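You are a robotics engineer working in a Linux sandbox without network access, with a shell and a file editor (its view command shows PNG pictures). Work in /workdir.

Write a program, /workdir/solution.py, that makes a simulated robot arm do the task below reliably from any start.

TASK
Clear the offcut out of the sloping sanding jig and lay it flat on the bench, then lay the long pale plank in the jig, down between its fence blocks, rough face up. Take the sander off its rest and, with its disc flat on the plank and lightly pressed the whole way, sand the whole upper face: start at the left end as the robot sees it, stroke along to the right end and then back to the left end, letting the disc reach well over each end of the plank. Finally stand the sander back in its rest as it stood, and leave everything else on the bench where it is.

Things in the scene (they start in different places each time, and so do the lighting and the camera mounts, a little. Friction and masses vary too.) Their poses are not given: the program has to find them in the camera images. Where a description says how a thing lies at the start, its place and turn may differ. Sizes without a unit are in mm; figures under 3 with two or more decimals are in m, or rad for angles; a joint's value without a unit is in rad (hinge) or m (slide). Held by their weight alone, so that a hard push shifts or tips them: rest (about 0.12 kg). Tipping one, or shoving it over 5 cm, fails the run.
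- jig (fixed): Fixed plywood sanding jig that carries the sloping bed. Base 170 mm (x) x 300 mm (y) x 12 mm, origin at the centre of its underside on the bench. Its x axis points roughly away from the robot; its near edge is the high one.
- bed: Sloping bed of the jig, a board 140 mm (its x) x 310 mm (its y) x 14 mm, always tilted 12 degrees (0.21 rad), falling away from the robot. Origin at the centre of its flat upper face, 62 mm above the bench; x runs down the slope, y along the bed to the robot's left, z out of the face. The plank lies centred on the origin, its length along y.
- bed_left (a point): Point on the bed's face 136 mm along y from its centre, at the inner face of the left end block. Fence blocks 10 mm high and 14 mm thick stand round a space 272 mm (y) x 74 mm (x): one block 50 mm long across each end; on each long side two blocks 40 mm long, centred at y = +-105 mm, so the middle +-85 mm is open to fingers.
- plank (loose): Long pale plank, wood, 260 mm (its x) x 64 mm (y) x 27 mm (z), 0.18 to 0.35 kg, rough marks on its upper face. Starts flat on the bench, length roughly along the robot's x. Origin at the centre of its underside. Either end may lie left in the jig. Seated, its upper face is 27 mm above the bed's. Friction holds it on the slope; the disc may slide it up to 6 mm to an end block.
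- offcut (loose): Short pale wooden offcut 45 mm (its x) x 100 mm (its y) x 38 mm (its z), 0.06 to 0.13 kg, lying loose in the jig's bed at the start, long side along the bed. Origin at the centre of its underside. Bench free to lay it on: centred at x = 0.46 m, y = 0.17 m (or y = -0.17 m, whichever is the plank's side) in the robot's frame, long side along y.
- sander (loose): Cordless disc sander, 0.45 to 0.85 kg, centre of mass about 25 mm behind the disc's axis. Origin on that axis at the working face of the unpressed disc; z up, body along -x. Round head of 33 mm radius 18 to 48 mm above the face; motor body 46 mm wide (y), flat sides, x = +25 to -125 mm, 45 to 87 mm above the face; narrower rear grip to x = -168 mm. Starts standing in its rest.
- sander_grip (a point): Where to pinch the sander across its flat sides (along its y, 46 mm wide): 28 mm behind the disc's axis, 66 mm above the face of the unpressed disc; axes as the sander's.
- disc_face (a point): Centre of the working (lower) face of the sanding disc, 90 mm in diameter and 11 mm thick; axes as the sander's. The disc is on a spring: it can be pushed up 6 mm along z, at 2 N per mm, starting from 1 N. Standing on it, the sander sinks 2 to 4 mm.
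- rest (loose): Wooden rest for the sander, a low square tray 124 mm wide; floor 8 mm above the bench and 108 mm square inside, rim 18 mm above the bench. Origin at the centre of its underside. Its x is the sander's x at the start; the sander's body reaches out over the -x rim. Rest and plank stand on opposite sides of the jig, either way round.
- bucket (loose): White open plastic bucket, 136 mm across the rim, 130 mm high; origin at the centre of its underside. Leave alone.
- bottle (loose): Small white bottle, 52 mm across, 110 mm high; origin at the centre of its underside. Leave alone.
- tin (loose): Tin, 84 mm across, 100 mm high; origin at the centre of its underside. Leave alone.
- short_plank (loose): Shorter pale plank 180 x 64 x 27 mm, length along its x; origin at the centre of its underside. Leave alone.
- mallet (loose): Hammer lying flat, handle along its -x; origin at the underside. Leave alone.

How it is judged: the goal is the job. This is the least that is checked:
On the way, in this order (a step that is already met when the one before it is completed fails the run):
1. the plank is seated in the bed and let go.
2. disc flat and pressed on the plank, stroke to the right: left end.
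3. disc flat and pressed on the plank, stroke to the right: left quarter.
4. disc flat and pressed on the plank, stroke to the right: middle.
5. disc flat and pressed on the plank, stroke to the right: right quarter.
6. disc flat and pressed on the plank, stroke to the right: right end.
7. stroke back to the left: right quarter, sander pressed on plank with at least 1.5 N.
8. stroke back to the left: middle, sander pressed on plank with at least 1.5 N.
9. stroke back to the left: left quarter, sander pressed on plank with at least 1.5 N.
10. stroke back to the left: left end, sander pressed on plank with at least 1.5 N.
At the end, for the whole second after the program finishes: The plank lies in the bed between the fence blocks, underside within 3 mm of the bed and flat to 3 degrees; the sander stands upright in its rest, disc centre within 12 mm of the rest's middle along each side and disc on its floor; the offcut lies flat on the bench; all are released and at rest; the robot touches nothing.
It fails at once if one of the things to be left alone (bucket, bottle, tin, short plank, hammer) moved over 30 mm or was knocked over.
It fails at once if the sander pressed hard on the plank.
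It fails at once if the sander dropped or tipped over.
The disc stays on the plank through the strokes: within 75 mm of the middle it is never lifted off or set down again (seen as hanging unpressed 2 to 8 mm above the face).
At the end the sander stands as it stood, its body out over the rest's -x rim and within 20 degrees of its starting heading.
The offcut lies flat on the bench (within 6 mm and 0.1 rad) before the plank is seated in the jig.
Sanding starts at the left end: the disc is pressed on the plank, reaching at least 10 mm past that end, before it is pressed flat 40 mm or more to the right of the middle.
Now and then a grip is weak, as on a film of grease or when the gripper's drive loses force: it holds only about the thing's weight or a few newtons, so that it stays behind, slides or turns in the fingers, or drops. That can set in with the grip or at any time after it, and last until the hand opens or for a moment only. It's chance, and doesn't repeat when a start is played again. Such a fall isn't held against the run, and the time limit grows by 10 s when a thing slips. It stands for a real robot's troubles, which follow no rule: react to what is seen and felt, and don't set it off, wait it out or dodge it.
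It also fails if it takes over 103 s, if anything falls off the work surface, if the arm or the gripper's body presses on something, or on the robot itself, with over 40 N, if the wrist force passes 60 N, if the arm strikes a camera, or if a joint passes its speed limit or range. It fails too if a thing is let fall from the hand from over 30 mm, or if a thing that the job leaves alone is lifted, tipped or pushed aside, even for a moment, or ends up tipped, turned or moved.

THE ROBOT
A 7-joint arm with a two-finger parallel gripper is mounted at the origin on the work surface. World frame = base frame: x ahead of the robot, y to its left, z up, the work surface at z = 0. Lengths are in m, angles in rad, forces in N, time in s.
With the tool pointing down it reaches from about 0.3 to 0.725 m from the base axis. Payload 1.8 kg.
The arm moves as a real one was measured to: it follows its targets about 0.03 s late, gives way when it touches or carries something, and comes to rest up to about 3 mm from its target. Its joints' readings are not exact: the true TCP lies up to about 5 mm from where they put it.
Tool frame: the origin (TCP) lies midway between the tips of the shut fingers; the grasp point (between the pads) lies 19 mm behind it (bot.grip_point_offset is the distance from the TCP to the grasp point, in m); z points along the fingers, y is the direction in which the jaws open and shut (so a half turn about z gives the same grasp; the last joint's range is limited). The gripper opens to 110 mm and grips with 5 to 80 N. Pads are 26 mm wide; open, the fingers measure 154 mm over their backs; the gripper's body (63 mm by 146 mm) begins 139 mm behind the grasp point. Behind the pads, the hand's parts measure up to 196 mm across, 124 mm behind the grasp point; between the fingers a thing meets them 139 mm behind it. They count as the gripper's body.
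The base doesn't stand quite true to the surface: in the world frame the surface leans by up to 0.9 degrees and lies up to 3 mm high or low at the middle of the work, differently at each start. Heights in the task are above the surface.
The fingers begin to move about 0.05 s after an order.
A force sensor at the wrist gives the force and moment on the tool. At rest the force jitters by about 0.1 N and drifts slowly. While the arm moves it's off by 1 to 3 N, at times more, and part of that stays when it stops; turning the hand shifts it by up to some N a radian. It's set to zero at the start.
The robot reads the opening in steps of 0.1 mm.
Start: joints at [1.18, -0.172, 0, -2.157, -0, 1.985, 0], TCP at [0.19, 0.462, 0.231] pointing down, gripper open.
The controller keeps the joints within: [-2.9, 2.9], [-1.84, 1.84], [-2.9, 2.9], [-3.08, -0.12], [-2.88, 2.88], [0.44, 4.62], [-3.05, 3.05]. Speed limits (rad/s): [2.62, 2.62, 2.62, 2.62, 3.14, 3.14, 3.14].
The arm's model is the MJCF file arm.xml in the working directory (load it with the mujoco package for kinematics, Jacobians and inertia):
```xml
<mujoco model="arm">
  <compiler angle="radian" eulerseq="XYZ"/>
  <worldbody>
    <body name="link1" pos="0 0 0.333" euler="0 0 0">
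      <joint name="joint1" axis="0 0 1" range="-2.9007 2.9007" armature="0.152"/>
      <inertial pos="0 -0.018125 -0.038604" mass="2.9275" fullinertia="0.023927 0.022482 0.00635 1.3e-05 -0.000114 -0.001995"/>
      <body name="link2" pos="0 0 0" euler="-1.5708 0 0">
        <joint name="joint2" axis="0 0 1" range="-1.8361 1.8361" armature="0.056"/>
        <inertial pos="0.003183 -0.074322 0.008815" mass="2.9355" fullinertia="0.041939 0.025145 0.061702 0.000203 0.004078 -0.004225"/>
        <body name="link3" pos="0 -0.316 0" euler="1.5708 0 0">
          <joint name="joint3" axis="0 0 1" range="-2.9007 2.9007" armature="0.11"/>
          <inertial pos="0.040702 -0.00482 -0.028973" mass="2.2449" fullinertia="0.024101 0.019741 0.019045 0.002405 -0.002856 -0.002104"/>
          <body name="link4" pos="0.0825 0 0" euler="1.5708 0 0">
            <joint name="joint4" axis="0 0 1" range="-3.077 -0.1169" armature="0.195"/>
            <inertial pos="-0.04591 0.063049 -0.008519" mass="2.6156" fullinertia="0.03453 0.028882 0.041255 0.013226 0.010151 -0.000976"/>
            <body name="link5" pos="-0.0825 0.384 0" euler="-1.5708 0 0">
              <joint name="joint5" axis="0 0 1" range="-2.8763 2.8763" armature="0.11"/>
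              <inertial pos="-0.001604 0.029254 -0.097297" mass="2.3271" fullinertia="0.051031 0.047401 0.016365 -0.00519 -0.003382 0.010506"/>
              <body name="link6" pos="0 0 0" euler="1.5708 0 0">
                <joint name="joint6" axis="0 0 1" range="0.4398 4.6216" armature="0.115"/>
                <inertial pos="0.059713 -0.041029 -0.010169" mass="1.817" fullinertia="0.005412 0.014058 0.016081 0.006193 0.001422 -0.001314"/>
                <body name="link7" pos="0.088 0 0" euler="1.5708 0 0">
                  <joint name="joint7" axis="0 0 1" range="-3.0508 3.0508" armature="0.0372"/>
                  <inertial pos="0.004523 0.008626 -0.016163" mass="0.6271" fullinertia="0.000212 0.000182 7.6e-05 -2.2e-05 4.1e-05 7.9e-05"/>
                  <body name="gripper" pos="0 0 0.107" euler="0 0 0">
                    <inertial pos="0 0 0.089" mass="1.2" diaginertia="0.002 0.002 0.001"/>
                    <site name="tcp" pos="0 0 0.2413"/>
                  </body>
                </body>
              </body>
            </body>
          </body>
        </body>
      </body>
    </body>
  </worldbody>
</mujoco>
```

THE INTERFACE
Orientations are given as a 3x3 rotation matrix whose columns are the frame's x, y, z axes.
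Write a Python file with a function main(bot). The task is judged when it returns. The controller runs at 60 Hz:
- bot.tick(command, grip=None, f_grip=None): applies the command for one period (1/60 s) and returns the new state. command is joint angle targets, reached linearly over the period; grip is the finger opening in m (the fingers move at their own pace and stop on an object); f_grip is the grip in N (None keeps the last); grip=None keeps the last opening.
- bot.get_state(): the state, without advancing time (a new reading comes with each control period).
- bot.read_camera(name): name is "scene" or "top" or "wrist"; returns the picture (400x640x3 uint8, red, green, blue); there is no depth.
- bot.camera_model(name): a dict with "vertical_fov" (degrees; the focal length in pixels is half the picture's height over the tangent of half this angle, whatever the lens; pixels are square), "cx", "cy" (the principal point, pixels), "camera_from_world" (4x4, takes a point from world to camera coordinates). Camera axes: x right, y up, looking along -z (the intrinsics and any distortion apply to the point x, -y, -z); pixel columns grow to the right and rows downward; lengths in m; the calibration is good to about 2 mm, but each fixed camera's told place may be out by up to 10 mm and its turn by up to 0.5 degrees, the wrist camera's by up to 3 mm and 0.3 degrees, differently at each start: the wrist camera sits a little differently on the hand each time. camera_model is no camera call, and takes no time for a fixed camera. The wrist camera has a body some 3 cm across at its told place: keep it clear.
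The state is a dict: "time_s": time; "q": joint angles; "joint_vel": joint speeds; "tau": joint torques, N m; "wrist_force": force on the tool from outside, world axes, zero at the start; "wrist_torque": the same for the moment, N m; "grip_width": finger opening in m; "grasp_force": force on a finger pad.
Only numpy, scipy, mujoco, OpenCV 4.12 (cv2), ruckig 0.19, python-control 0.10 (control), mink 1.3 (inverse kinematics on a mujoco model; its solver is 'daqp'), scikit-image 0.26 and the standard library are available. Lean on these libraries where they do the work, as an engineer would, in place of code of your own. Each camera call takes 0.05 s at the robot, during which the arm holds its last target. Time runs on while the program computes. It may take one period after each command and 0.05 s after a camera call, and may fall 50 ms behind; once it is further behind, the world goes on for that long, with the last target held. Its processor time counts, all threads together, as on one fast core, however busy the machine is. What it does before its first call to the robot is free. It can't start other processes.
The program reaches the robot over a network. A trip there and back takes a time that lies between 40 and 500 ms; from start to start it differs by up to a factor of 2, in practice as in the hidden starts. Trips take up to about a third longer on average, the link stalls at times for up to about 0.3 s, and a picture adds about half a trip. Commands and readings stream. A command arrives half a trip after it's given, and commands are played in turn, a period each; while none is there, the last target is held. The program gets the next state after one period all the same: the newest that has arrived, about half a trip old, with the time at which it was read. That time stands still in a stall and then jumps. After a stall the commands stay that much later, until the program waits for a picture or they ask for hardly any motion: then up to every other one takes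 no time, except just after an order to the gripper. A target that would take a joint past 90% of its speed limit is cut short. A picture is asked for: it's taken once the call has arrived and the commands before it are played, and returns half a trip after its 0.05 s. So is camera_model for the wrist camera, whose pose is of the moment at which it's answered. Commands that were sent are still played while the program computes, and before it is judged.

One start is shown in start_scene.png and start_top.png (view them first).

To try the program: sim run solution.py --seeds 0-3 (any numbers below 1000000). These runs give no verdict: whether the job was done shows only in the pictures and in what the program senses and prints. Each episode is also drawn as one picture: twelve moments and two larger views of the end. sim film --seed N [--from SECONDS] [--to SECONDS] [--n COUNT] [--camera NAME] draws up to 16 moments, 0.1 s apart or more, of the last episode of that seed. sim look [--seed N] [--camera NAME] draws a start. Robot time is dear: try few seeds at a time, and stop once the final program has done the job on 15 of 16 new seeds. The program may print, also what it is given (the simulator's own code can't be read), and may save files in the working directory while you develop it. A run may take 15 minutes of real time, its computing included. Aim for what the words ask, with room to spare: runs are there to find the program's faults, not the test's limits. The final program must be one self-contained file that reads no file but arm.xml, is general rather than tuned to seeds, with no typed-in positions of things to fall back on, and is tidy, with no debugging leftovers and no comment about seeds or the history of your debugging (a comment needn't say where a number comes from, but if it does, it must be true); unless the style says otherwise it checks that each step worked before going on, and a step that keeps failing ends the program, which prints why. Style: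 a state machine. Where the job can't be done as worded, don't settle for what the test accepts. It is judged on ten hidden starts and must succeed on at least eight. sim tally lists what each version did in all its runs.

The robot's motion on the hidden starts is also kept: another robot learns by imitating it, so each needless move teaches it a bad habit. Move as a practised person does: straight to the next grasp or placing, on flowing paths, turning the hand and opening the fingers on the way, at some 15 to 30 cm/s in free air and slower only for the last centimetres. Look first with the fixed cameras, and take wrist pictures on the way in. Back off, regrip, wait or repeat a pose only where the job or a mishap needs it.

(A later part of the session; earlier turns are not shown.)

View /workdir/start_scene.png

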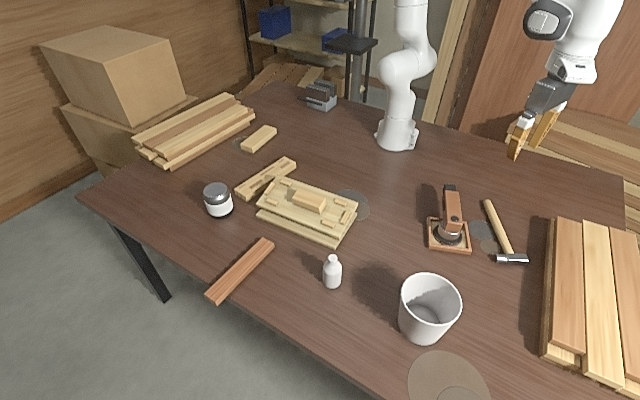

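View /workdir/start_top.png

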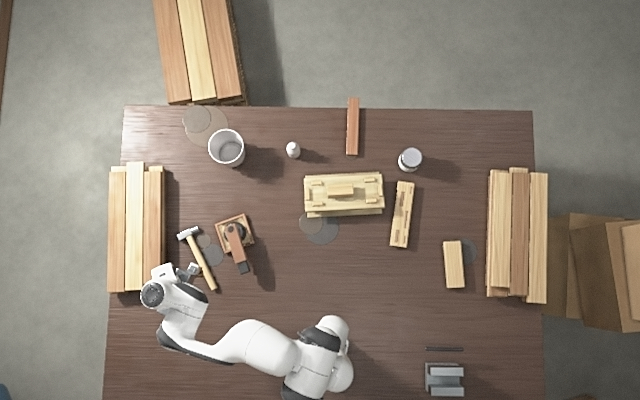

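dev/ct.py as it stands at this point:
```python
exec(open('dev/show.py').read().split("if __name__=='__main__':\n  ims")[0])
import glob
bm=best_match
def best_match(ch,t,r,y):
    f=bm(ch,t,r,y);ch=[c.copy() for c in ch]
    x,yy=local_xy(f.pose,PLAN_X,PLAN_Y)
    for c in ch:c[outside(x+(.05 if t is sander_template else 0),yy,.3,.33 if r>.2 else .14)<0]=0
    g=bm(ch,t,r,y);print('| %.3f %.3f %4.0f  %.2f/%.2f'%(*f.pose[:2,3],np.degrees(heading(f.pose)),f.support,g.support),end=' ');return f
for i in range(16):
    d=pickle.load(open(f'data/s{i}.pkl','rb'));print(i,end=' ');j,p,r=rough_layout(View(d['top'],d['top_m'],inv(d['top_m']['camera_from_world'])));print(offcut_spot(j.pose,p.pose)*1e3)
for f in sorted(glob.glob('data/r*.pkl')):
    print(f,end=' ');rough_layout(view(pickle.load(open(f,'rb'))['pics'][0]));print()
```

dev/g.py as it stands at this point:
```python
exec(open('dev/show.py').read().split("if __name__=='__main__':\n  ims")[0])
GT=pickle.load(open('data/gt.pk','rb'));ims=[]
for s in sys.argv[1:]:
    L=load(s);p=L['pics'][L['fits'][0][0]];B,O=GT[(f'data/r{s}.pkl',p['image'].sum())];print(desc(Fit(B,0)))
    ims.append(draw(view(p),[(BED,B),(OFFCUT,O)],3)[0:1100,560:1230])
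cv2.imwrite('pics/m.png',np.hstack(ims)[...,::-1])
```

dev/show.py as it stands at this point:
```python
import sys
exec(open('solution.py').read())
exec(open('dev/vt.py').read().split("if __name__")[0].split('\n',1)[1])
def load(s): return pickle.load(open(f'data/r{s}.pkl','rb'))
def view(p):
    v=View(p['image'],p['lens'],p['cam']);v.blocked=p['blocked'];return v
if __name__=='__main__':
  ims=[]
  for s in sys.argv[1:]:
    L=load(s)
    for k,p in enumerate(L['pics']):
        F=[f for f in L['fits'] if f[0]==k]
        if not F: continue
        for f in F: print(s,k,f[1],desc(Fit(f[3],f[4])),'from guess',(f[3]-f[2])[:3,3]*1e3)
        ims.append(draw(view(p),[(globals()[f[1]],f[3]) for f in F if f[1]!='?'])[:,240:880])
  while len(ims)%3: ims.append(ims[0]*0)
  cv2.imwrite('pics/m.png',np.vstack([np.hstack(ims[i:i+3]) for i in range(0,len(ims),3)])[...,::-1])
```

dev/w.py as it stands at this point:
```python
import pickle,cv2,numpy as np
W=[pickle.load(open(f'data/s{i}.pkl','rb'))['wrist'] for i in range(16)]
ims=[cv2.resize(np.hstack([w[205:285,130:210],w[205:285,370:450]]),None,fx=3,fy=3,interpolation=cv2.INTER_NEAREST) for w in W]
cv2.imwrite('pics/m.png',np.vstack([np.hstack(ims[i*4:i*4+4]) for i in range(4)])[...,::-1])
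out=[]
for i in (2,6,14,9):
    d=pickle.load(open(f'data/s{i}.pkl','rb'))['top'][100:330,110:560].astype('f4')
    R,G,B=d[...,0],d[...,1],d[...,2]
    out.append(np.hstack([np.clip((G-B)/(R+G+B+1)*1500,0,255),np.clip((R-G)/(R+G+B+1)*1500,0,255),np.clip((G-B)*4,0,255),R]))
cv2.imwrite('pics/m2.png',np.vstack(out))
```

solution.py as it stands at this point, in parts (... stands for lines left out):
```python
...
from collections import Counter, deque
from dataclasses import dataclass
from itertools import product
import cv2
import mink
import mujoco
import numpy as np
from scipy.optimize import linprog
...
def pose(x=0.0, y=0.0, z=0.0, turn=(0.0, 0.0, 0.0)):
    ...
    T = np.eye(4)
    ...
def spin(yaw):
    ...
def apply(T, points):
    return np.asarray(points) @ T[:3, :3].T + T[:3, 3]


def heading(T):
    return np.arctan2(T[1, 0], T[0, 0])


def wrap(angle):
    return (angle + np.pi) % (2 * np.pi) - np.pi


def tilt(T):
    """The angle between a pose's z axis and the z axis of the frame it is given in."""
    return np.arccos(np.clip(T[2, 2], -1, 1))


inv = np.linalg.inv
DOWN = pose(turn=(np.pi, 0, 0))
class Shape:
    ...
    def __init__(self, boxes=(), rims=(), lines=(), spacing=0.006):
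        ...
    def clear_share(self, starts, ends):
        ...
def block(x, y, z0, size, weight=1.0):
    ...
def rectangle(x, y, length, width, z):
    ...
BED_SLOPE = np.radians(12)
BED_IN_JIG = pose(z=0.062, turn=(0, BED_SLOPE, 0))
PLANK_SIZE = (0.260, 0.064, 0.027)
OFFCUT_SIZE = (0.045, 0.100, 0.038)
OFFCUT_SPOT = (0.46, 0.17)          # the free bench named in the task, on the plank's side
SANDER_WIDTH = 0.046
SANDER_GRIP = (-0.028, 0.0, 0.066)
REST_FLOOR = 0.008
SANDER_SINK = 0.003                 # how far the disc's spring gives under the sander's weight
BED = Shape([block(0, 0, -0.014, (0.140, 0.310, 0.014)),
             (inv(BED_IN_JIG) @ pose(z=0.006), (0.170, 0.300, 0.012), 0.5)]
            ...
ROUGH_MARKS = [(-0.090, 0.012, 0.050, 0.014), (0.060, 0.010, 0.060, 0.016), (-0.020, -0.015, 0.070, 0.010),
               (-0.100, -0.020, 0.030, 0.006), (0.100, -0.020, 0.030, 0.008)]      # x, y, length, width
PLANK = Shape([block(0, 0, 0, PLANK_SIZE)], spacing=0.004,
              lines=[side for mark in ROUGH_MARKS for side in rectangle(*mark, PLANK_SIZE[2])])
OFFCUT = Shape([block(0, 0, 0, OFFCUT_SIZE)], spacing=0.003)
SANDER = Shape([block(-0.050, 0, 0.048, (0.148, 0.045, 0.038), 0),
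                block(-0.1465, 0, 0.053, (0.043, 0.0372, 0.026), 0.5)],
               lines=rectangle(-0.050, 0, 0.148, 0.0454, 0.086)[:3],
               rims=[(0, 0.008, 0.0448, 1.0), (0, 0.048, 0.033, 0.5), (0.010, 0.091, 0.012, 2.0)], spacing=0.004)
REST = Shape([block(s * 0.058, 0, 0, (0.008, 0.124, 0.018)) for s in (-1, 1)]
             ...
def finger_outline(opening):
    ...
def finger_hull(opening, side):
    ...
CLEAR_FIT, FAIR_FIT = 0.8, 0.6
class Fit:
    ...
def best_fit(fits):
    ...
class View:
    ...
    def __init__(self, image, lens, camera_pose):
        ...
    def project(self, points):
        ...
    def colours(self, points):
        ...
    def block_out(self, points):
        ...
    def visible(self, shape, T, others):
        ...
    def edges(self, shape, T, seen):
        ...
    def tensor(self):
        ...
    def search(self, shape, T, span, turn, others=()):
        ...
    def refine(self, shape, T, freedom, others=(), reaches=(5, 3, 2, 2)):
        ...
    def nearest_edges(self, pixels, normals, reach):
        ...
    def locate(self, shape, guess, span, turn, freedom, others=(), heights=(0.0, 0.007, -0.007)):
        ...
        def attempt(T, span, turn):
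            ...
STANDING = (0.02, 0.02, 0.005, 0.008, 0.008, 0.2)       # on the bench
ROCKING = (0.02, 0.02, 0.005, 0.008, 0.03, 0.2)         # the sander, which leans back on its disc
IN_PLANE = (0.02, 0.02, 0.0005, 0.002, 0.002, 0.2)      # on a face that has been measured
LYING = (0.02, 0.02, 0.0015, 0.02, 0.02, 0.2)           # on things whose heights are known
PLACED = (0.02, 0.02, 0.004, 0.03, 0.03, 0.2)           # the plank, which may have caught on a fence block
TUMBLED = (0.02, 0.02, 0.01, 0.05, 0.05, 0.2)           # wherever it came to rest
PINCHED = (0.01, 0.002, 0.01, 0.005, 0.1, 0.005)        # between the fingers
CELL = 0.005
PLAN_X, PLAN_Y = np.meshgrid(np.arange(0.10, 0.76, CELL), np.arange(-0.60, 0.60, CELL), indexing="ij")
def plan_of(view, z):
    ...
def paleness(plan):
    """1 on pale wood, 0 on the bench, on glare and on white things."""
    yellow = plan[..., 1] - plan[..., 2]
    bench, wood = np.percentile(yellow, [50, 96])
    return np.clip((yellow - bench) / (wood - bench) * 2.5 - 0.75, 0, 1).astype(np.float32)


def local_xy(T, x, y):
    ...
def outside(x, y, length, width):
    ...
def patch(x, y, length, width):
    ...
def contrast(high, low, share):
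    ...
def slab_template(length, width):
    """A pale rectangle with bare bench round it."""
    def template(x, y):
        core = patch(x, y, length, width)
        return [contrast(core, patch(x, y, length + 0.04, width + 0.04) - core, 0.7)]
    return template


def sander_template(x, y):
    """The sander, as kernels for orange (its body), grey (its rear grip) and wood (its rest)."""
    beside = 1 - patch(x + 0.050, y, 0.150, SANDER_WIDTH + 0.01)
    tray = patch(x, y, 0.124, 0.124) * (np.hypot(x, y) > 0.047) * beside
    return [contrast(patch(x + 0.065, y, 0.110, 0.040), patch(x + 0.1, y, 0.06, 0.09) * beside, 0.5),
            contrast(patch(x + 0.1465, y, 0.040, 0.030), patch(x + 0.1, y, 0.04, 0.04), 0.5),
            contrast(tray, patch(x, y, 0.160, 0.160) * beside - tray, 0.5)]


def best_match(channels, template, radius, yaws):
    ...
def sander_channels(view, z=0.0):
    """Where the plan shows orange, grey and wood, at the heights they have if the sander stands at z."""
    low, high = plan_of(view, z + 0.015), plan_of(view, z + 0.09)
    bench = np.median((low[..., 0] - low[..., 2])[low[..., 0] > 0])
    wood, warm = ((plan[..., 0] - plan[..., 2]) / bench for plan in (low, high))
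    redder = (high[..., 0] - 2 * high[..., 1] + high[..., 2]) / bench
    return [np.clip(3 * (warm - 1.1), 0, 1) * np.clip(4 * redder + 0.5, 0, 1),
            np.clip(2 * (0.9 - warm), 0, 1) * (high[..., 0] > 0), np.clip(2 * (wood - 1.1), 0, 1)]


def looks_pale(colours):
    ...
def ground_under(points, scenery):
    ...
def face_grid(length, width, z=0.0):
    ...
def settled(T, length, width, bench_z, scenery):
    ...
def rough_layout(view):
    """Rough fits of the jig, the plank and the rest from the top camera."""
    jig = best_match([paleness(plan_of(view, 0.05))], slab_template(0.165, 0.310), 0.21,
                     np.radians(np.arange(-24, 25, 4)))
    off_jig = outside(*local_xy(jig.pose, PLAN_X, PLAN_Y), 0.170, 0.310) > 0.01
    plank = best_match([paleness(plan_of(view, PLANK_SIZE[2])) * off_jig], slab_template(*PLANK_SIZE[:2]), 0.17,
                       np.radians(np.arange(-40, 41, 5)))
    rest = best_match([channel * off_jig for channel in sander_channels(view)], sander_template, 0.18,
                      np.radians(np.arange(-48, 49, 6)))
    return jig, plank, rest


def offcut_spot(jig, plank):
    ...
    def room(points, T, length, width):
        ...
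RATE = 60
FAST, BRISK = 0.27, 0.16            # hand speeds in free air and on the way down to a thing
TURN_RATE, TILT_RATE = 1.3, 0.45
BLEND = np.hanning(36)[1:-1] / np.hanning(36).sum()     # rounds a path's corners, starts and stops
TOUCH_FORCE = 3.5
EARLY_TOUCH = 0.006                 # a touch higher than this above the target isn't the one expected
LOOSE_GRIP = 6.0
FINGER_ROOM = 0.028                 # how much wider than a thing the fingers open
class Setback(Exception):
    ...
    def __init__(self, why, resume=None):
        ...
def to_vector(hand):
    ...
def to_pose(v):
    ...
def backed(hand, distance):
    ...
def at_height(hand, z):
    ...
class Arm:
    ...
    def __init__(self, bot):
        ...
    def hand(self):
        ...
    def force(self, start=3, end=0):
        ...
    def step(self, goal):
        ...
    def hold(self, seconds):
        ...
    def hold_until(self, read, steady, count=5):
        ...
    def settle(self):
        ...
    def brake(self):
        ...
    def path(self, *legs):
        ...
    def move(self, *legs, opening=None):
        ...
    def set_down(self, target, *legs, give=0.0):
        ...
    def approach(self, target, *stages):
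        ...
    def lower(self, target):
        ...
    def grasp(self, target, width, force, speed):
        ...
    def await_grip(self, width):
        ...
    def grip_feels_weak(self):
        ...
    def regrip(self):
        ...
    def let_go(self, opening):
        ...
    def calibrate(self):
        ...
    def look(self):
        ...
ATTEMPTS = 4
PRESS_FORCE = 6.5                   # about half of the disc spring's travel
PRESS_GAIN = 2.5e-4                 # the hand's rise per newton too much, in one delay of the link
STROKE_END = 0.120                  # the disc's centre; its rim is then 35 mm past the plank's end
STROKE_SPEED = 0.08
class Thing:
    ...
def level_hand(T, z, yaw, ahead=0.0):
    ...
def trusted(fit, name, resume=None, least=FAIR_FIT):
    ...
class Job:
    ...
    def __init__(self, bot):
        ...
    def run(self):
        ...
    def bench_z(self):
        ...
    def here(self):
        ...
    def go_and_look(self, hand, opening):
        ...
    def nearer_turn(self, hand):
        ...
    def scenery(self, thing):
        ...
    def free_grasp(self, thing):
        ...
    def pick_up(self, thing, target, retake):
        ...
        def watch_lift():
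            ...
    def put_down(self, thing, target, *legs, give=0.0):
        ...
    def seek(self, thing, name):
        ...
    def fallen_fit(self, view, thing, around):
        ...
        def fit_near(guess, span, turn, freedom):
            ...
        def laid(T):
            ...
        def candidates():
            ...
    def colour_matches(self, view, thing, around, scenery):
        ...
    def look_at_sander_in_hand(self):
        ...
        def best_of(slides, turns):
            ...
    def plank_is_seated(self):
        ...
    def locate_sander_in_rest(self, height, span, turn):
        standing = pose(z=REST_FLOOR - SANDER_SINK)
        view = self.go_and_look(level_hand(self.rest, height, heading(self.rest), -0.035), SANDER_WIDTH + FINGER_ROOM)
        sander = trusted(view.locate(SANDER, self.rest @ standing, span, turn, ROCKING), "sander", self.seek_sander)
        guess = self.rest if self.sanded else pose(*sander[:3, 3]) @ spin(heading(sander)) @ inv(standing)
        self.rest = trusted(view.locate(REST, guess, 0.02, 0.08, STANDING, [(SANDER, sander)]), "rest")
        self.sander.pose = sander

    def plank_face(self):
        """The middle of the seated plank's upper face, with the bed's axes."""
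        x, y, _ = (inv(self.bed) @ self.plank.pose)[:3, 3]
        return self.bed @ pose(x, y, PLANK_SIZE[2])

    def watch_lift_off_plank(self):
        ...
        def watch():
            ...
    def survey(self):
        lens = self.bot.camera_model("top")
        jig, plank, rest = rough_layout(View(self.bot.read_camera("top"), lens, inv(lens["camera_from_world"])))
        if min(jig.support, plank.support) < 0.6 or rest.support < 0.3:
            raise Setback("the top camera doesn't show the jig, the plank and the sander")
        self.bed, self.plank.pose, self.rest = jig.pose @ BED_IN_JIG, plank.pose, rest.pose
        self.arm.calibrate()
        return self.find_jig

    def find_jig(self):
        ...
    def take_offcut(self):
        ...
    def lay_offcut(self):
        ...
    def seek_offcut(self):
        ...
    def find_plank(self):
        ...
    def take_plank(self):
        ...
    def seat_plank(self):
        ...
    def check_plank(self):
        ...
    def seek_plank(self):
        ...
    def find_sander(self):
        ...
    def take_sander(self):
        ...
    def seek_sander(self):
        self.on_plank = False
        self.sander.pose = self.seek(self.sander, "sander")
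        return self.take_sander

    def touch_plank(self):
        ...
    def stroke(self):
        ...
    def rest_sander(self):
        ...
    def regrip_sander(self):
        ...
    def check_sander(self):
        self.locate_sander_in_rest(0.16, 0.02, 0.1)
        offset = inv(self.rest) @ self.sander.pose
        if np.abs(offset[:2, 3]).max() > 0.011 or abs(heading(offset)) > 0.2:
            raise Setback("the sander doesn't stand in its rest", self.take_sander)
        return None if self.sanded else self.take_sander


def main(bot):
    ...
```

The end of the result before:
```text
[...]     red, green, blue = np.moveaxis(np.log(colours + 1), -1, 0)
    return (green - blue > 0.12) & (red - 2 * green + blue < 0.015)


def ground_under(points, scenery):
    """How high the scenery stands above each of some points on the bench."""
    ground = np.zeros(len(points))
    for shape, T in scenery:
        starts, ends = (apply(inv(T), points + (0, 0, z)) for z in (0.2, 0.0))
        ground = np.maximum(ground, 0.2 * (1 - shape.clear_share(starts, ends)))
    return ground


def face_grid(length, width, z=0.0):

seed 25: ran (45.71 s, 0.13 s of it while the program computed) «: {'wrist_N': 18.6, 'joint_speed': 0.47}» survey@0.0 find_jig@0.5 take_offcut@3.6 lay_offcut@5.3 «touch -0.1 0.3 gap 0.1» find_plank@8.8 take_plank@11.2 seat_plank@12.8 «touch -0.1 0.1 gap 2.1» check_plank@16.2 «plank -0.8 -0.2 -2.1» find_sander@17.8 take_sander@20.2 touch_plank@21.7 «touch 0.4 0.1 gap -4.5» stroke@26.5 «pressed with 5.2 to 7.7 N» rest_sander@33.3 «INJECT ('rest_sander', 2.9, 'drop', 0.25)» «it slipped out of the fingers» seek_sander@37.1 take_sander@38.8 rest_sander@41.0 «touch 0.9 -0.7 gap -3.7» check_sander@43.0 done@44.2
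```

```bash
cd /workdir; python - <<'E'
s=open('solution.py').read()
def R(a,b):
    global s
    assert s.count(a)==1,(s.count(a),a);s=s.replace(a,b)
R('''def wrap(angle):
    return (angle + np.pi) % (2 * np.pi) - np.pi


''','')
R('''        offset = inv(self.rest) @ self.sander.pose
        if np.abs(offset[:2, 3]).max() > 0.011 or abs(heading(offset)) > 0.2:
''','''        if not self.sander_is_in_rest():
''')
R('''    def plank_face(self):''','''    def sander_is_in_rest(self):
        offset = inv(self.rest) @ self.sander.pose
        return np.abs(offset[:2, 3]).max() < 0.0105 and abs(heading(offset)) < 0.2 and tilt(offset) < 0.075

    def plank_face(self):''')
R('''self.seek(self.sander, "sander")
        return self.take_sander''','''self.seek(self.sander, "sander")
        return self.check_sander if self.sanded and self.sander_is_in_rest() else self.take_sander''')
open('solution.py','w').write(s)
E
mkdir -p data/looks; for s in $(seq 100 147); do f=$(sim look --seed $s --camera top | awk '{print $2}'); mv $f data/looks/$s.png; done
cat > dev/ct2.py <<'E'
exec(open('dev/show.py').read().split("if __name__=='__main__':\n  ims")[0])
import glob
m0=pickle.load(open('data/s2.pkl','rb'))['top_m'];ims=[];S=[]
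for f in sorted(glob.glob('data/looks/*.png')):
    im=cv2.imread(f)[...,::-1].copy();v=View(im,m0,inv(m0['camera_from_world']));j,p,r=rough_layout(v);S.append([j.support,p.support,r.support,*np.degrees([heading(x.pose) for x in (j,p,r)])])
    o=im.copy()
    for T,rc in ((j.pose,(0,0,.17,.31,.05)),(p.pose,(0,0,.26,.064,.027)),(r.pose,(-.07,0,.19,.046,.087))):
        cv2.polylines(o,[v.project(apply(T,[a for a,b in rectangle(*rc)])).round().astype(np.int32)],True,(0,255,0))
    ims.append(o[130:310,170:490])
print(np.min(S,0),np.max(S,0),np.sort(S,0)[:4,:3])
cv2.imwrite('pics/m.png',np.vstack([np.hstack(ims[i:i+6]) for i in range(0,48,6)])[...,::-1])
E
python dev/ct2.py
```

View /workdir/pics/m.png

```text
[  0.8    0.7    0.26  -8.   -20.   -24.  ] [ 0.92  0.92  0.86 12.   25.   30.  ] [[0.8  0.7  0.26]
 [0.84 0.83 0.49]
 [0.85 0.83 0.52]
 [0.86 0.83 0.56]]
```

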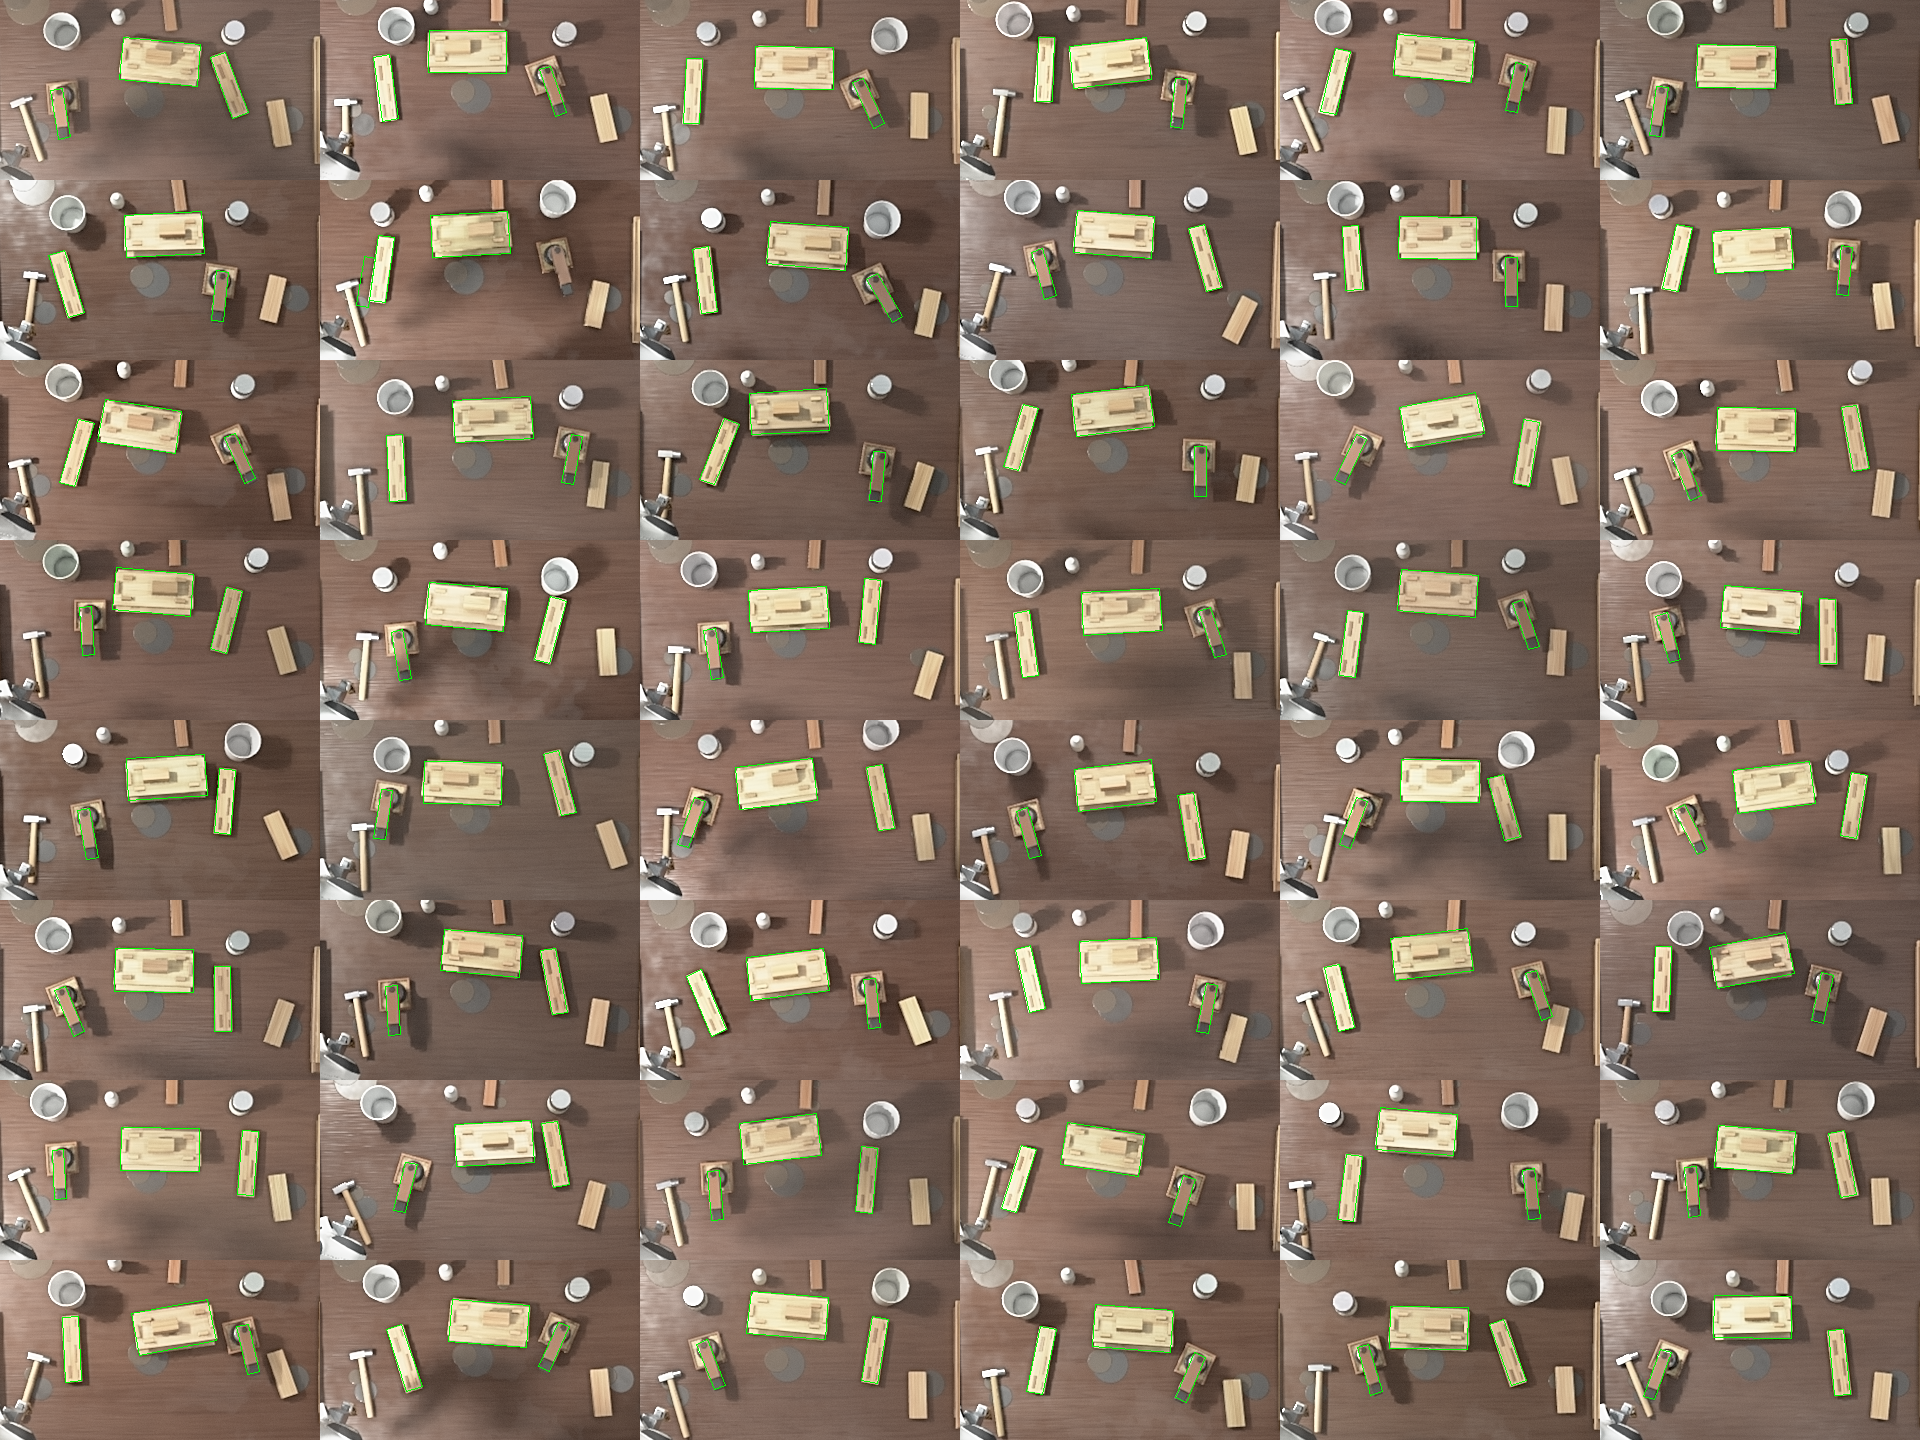

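```bash
cd /workdir; python - <<'E'
s=open('solution.py').read()
def R(a,b):
    global s
    assert s.count(a)==1,(s.count(a),a);s=s.replace(a,b)
R("(wood - bench) * 2.5 - 0.75, 0, 1)","(wood - bench) * 3.5 - 1.0, 0, 1)")
R('''def sander_template(x, y):''','''def plank_template(x, y):
    """The plank with bare bench round it, and each of its ends, which a shorter plank lacks."""
    ends = [patch(x + side * 0.11, y, 0.035, 0.05) for side in (-1, 1)]
    return slab_template(*PLANK_SIZE[:2])(x, y) + [np.float32(end / end.sum()) for end in ends]


def sander_template(x, y):''')
R('''    plank = best_match([paleness(plan_of(view, PLANK_SIZE[2])) * off_jig], slab_template(*PLANK_SIZE[:2]), 0.17,
                       np.radians(np.arange(-40, 41, 5)))
    rest = best_match([channel * off_jig for channel in sander_channels(view)], sander_template, 0.18,
''','''    plank = best_match([paleness(plan_of(view, PLANK_SIZE[2])) * off_jig] * 3, plank_template, 0.17,
                       np.radians(np.arange(-35, 36, 5)))
    other_side = off_jig & ((PLAN_Y - jig.pose[1, 3]) * (plank.pose[1, 3] - jig.pose[1, 3]) < 0)
    rest = best_match([channel * other_side for channel in sander_channels(view)], sander_template, 0.18,
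''')
R('''    bench = np.median((low[..., 0] - low[..., 2])[low[..., 0] > 0])
''','''    # The light is uneven, so colours are measured against the bench round about.
    red_less_blue, shown = low[..., 0] - low[..., 2], low[..., 0] > 0
    filled = np.where(shown, red_less_blue, np.median(red_less_blue[shown]))
    bench = np.maximum(cv2.medianBlur(np.uint8(np.clip(filled, 0, 255)), 61), 15).astype(np.float32)
''')
R("rest.support < 0.3","rest.support < 0.25")
open('solution.py','w').write(s)
E
python dev/ct2.py; python dev/ct.py | cut -d'|' -f2- | head -16
cat > dev/sweep.py <<'E'
exec(open('dev/show.py').read().split("if __name__=='__main__':\n  ims")[0])
import glob,os
m0=pickle.load(open('data/s2.pkl','rb'))['top_m']
if not os.path.exists('data/lay.pk'):
    lay=[]
    for f in sorted(glob.glob('data/looks/*.png')):
        im=cv2.imread(f)[...,::-1].copy();v=View(im,m0,inv(m0['camera_from_world']));j,p,r=rough_layout(v);obs=[]
        X,Y=np.meshgrid(np.arange(.55,.98,.004),np.arange(-.55,.55,.004),indexing='ij');used=X*0>1
        for R_,z in ((.068,.13),(.042,.1),(.026,.08)):
            c=v.colours(np.dstack([X,Y,X*0+z]));w=((c[...,0]-c[...,2]<14)&(c.min(2)>125)&~used).astype('f4')
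            g=np.hypot(*np.mgrid[-25:26,-25:26])*.004;k=contrast((g<R_)*1.,((g>R_+.004)&(g<R_+.02))*1.,.8)
            s=cv2.filter2D(w,-1,k);i=np.unravel_index(s.argmax(),s.shape);obs.append((X[i],Y[i],R_,max(z,.11) if R_<.03 else z));used|=np.hypot(X-X[i],Y-Y[i])<R_+.035
        lay.append((f,j.pose,p.pose,r.pose,obs))
    pickle.dump(lay,open('data/lay.pk','wb'))
lay=pickle.load(open('data/lay.pk','rb'));O=np.array([l[4] for l in lay]);print('obst x range',O[:,:,0].min(0)*1e3,O[:,:,0].max(0)*1e3,'|y|',abs(O[:,:,1]).min(0)*1e3,abs(O[:,:,1]).max(0)*1e3)
class B:
    grip_point_offset=.0189
    def get_state(s): return dict(q=np.array([1.18,-.172,0,-2.157,0,1.985,0]),wrist_force=np.zeros(3))
class Stop(Exception):pass
J=Job(B());res=[]
for f,j,p,r,obs in lay:
    J.bed=j@BED_IN_JIG;J.plank.pose=p;J.plank.in_hand=inv(J.plank.grasp);J.arm.goal=to_vector(p@J.plank.grasp);P=[]
    J.put_down=lambda th,t,*legs:P.extend(J.arm.path(*legs,(t,BRISK)))
    J.seat_plank();pts=np.array([apply(to_pose(g)@J.plank.in_hand,face_grid(.26,.064)) for g in P])-(0,0,.004)
    D=np.array([np.hypot(np.maximum(np.hypot(pts[...,0]-x,pts[...,1]-y)-R_,0),np.maximum(pts[...,2]-z,0)).min(1) for x,y,R_,z in obs])
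    k=D.min(1).argmin();res.append((round(D.min()*1e3),f[-7:-4],int(k),'start',round(D[k,0]*1e3),'end',round(D[k,-1]*1e3),'at',int(D[k].argmin()),len(P)))
for r in sorted(res)[:10]:print(r)
E
python dev/sweep.py
```

View /workdir/pics/m.png

```text
[  0.83   0.85   0.5   -8.   -20.   -24.  ] [ 0.93  0.97  0.85 12.   25.   30.  ] [[0.83 0.85 0.5 ]
 [0.85 0.94 0.53]
 [0.85 0.95 0.54]
 [0.85 0.95 0.58]]
 0.565 -0.025   -8  0.92/0.38 | 0.430 -0.325    0  0.97/0.40 | 0.500 0.360   12  0.64/0.42 [ 390. -170.]
 0.555 0.090    8  0.86/0.39 | 0.460 -0.270    5  0.95/0.45 | 0.405 0.355  -12  0.88/0.35 [ 450. -135.]
 0.580 -0.050   -8  0.89/0.24 | 0.515 0.300    5  0.96/0.28 | 0.510 -0.290   -6  0.69/0.19 [460. 170.]
 0.605 -0.040    0  0.91/0.39 | 0.480 -0.290   -5  0.97/0.17 | 0.390 0.515   -6  0.60/0.57 [ 450. -150.]
 0.605 0.000   -8  0.89/0.23 | 0.465 0.370   15  0.96/0.44 | 0.475 -0.335   24  0.80/0.28 [460. 170.]
 0.615 -0.015   -4  0.91/0.24 | 0.445 0.360   10  0.97/0.48 | 0.535 -0.315   18  0.80/0.08 [460. 170.]
 0.580 -0.025    0  0.92/0.29 | 0.555 -0.290  -15  0.96/0.56 | 0.440 0.360   18  0.70/0.37 [ 425. -150.]
 0.585 0.015   -4  0.90/0.23 | 0.490 0.300  -10  0.94/0.54 | 0.555 -0.365    0  0.56/0.10 [440. 170.]
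 0.600 -0.015    4  0.91/0.29 | 0.500 -0.310  -10  0.97/0.07 | 0.495 0.255   18  0.53/0.50 [ 455. -170.]
 0.575 -0.055    4  0.91/0.31 | 0.525 -0.310    5  0.97/0.45 | 0.485 0.335   24  0.69/0.26 [ 425. -170.]
 0.600 -0.010   -8  0.90/0.24 | 0.550 -0.275   20  0.97/0.44 | 0.530 0.315   18  0.78/0.27 [ 425. -170.]
 0.565 -0.050   -8  0.92/0.24 | 0.510 -0.370  -15  0.96/0.31 | 0.395 0.370  -18  0.76/0.44 [ 395. -145.]
 0.610 0.035   -4  0.89/0.35 | 0.470 -0.275  -10  0.94/0.57 | 0.465 0.380   -6  0.86/0.33 [ 445. -135.]
 0.630 -0.030   -4  0.90/0.26 | 0.460 0.310  -10  0.96/0.39 | 0.495 -0.290   18  0.65/0.12 [460. 170.]
 0.580 0.045    8  0.91/0.36 | 0.425 -0.340    0  0.96/0.50 | 0.520 0.365   -6  0.80/0.25 [ 460. -170.]
 0.605 0.075   -8  0.90/0.27 | 0.480 0.305   10  0.95/0.20 | 0.500 -0.280  -18  0.65/0.09 [460. 165.]
obst x range [666. 670. 738.] [806. 814. 978.] |y| [262. 314.  14.] [410. 426. 302.]
(0, '119', 0, 'start', 0, 'end', 176, 'at', 0, 161)
(0, '135', 0, 'start', 16, 'end', 93, 'at', 50, 162)
(3, '129', 1, 'start', 33, 'end', 84, 'at', 67, 167)
(10, '101', 0, 'start', 37, 'end', 89, 'at', 61, 163)
(16, '105', 1, 'start', 16, 'end', 327, 'at', 0, 174)
(17, '128', 0, 'start', 17, 'end', 113, 'at', 0, 145)
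(20, '110', 0, 'start', 20, 'end', 183, 'at', 0, 160)
(24, '142', 0, 'start', 24, 'end', 242, 'at', 0, 174)
(26, '138', 0, 'start', 26, 'end', 199, 'at', 0, 169)
(27, '125', 1, 'start', 27, 'end', 305, 'at', 0, 167)
```

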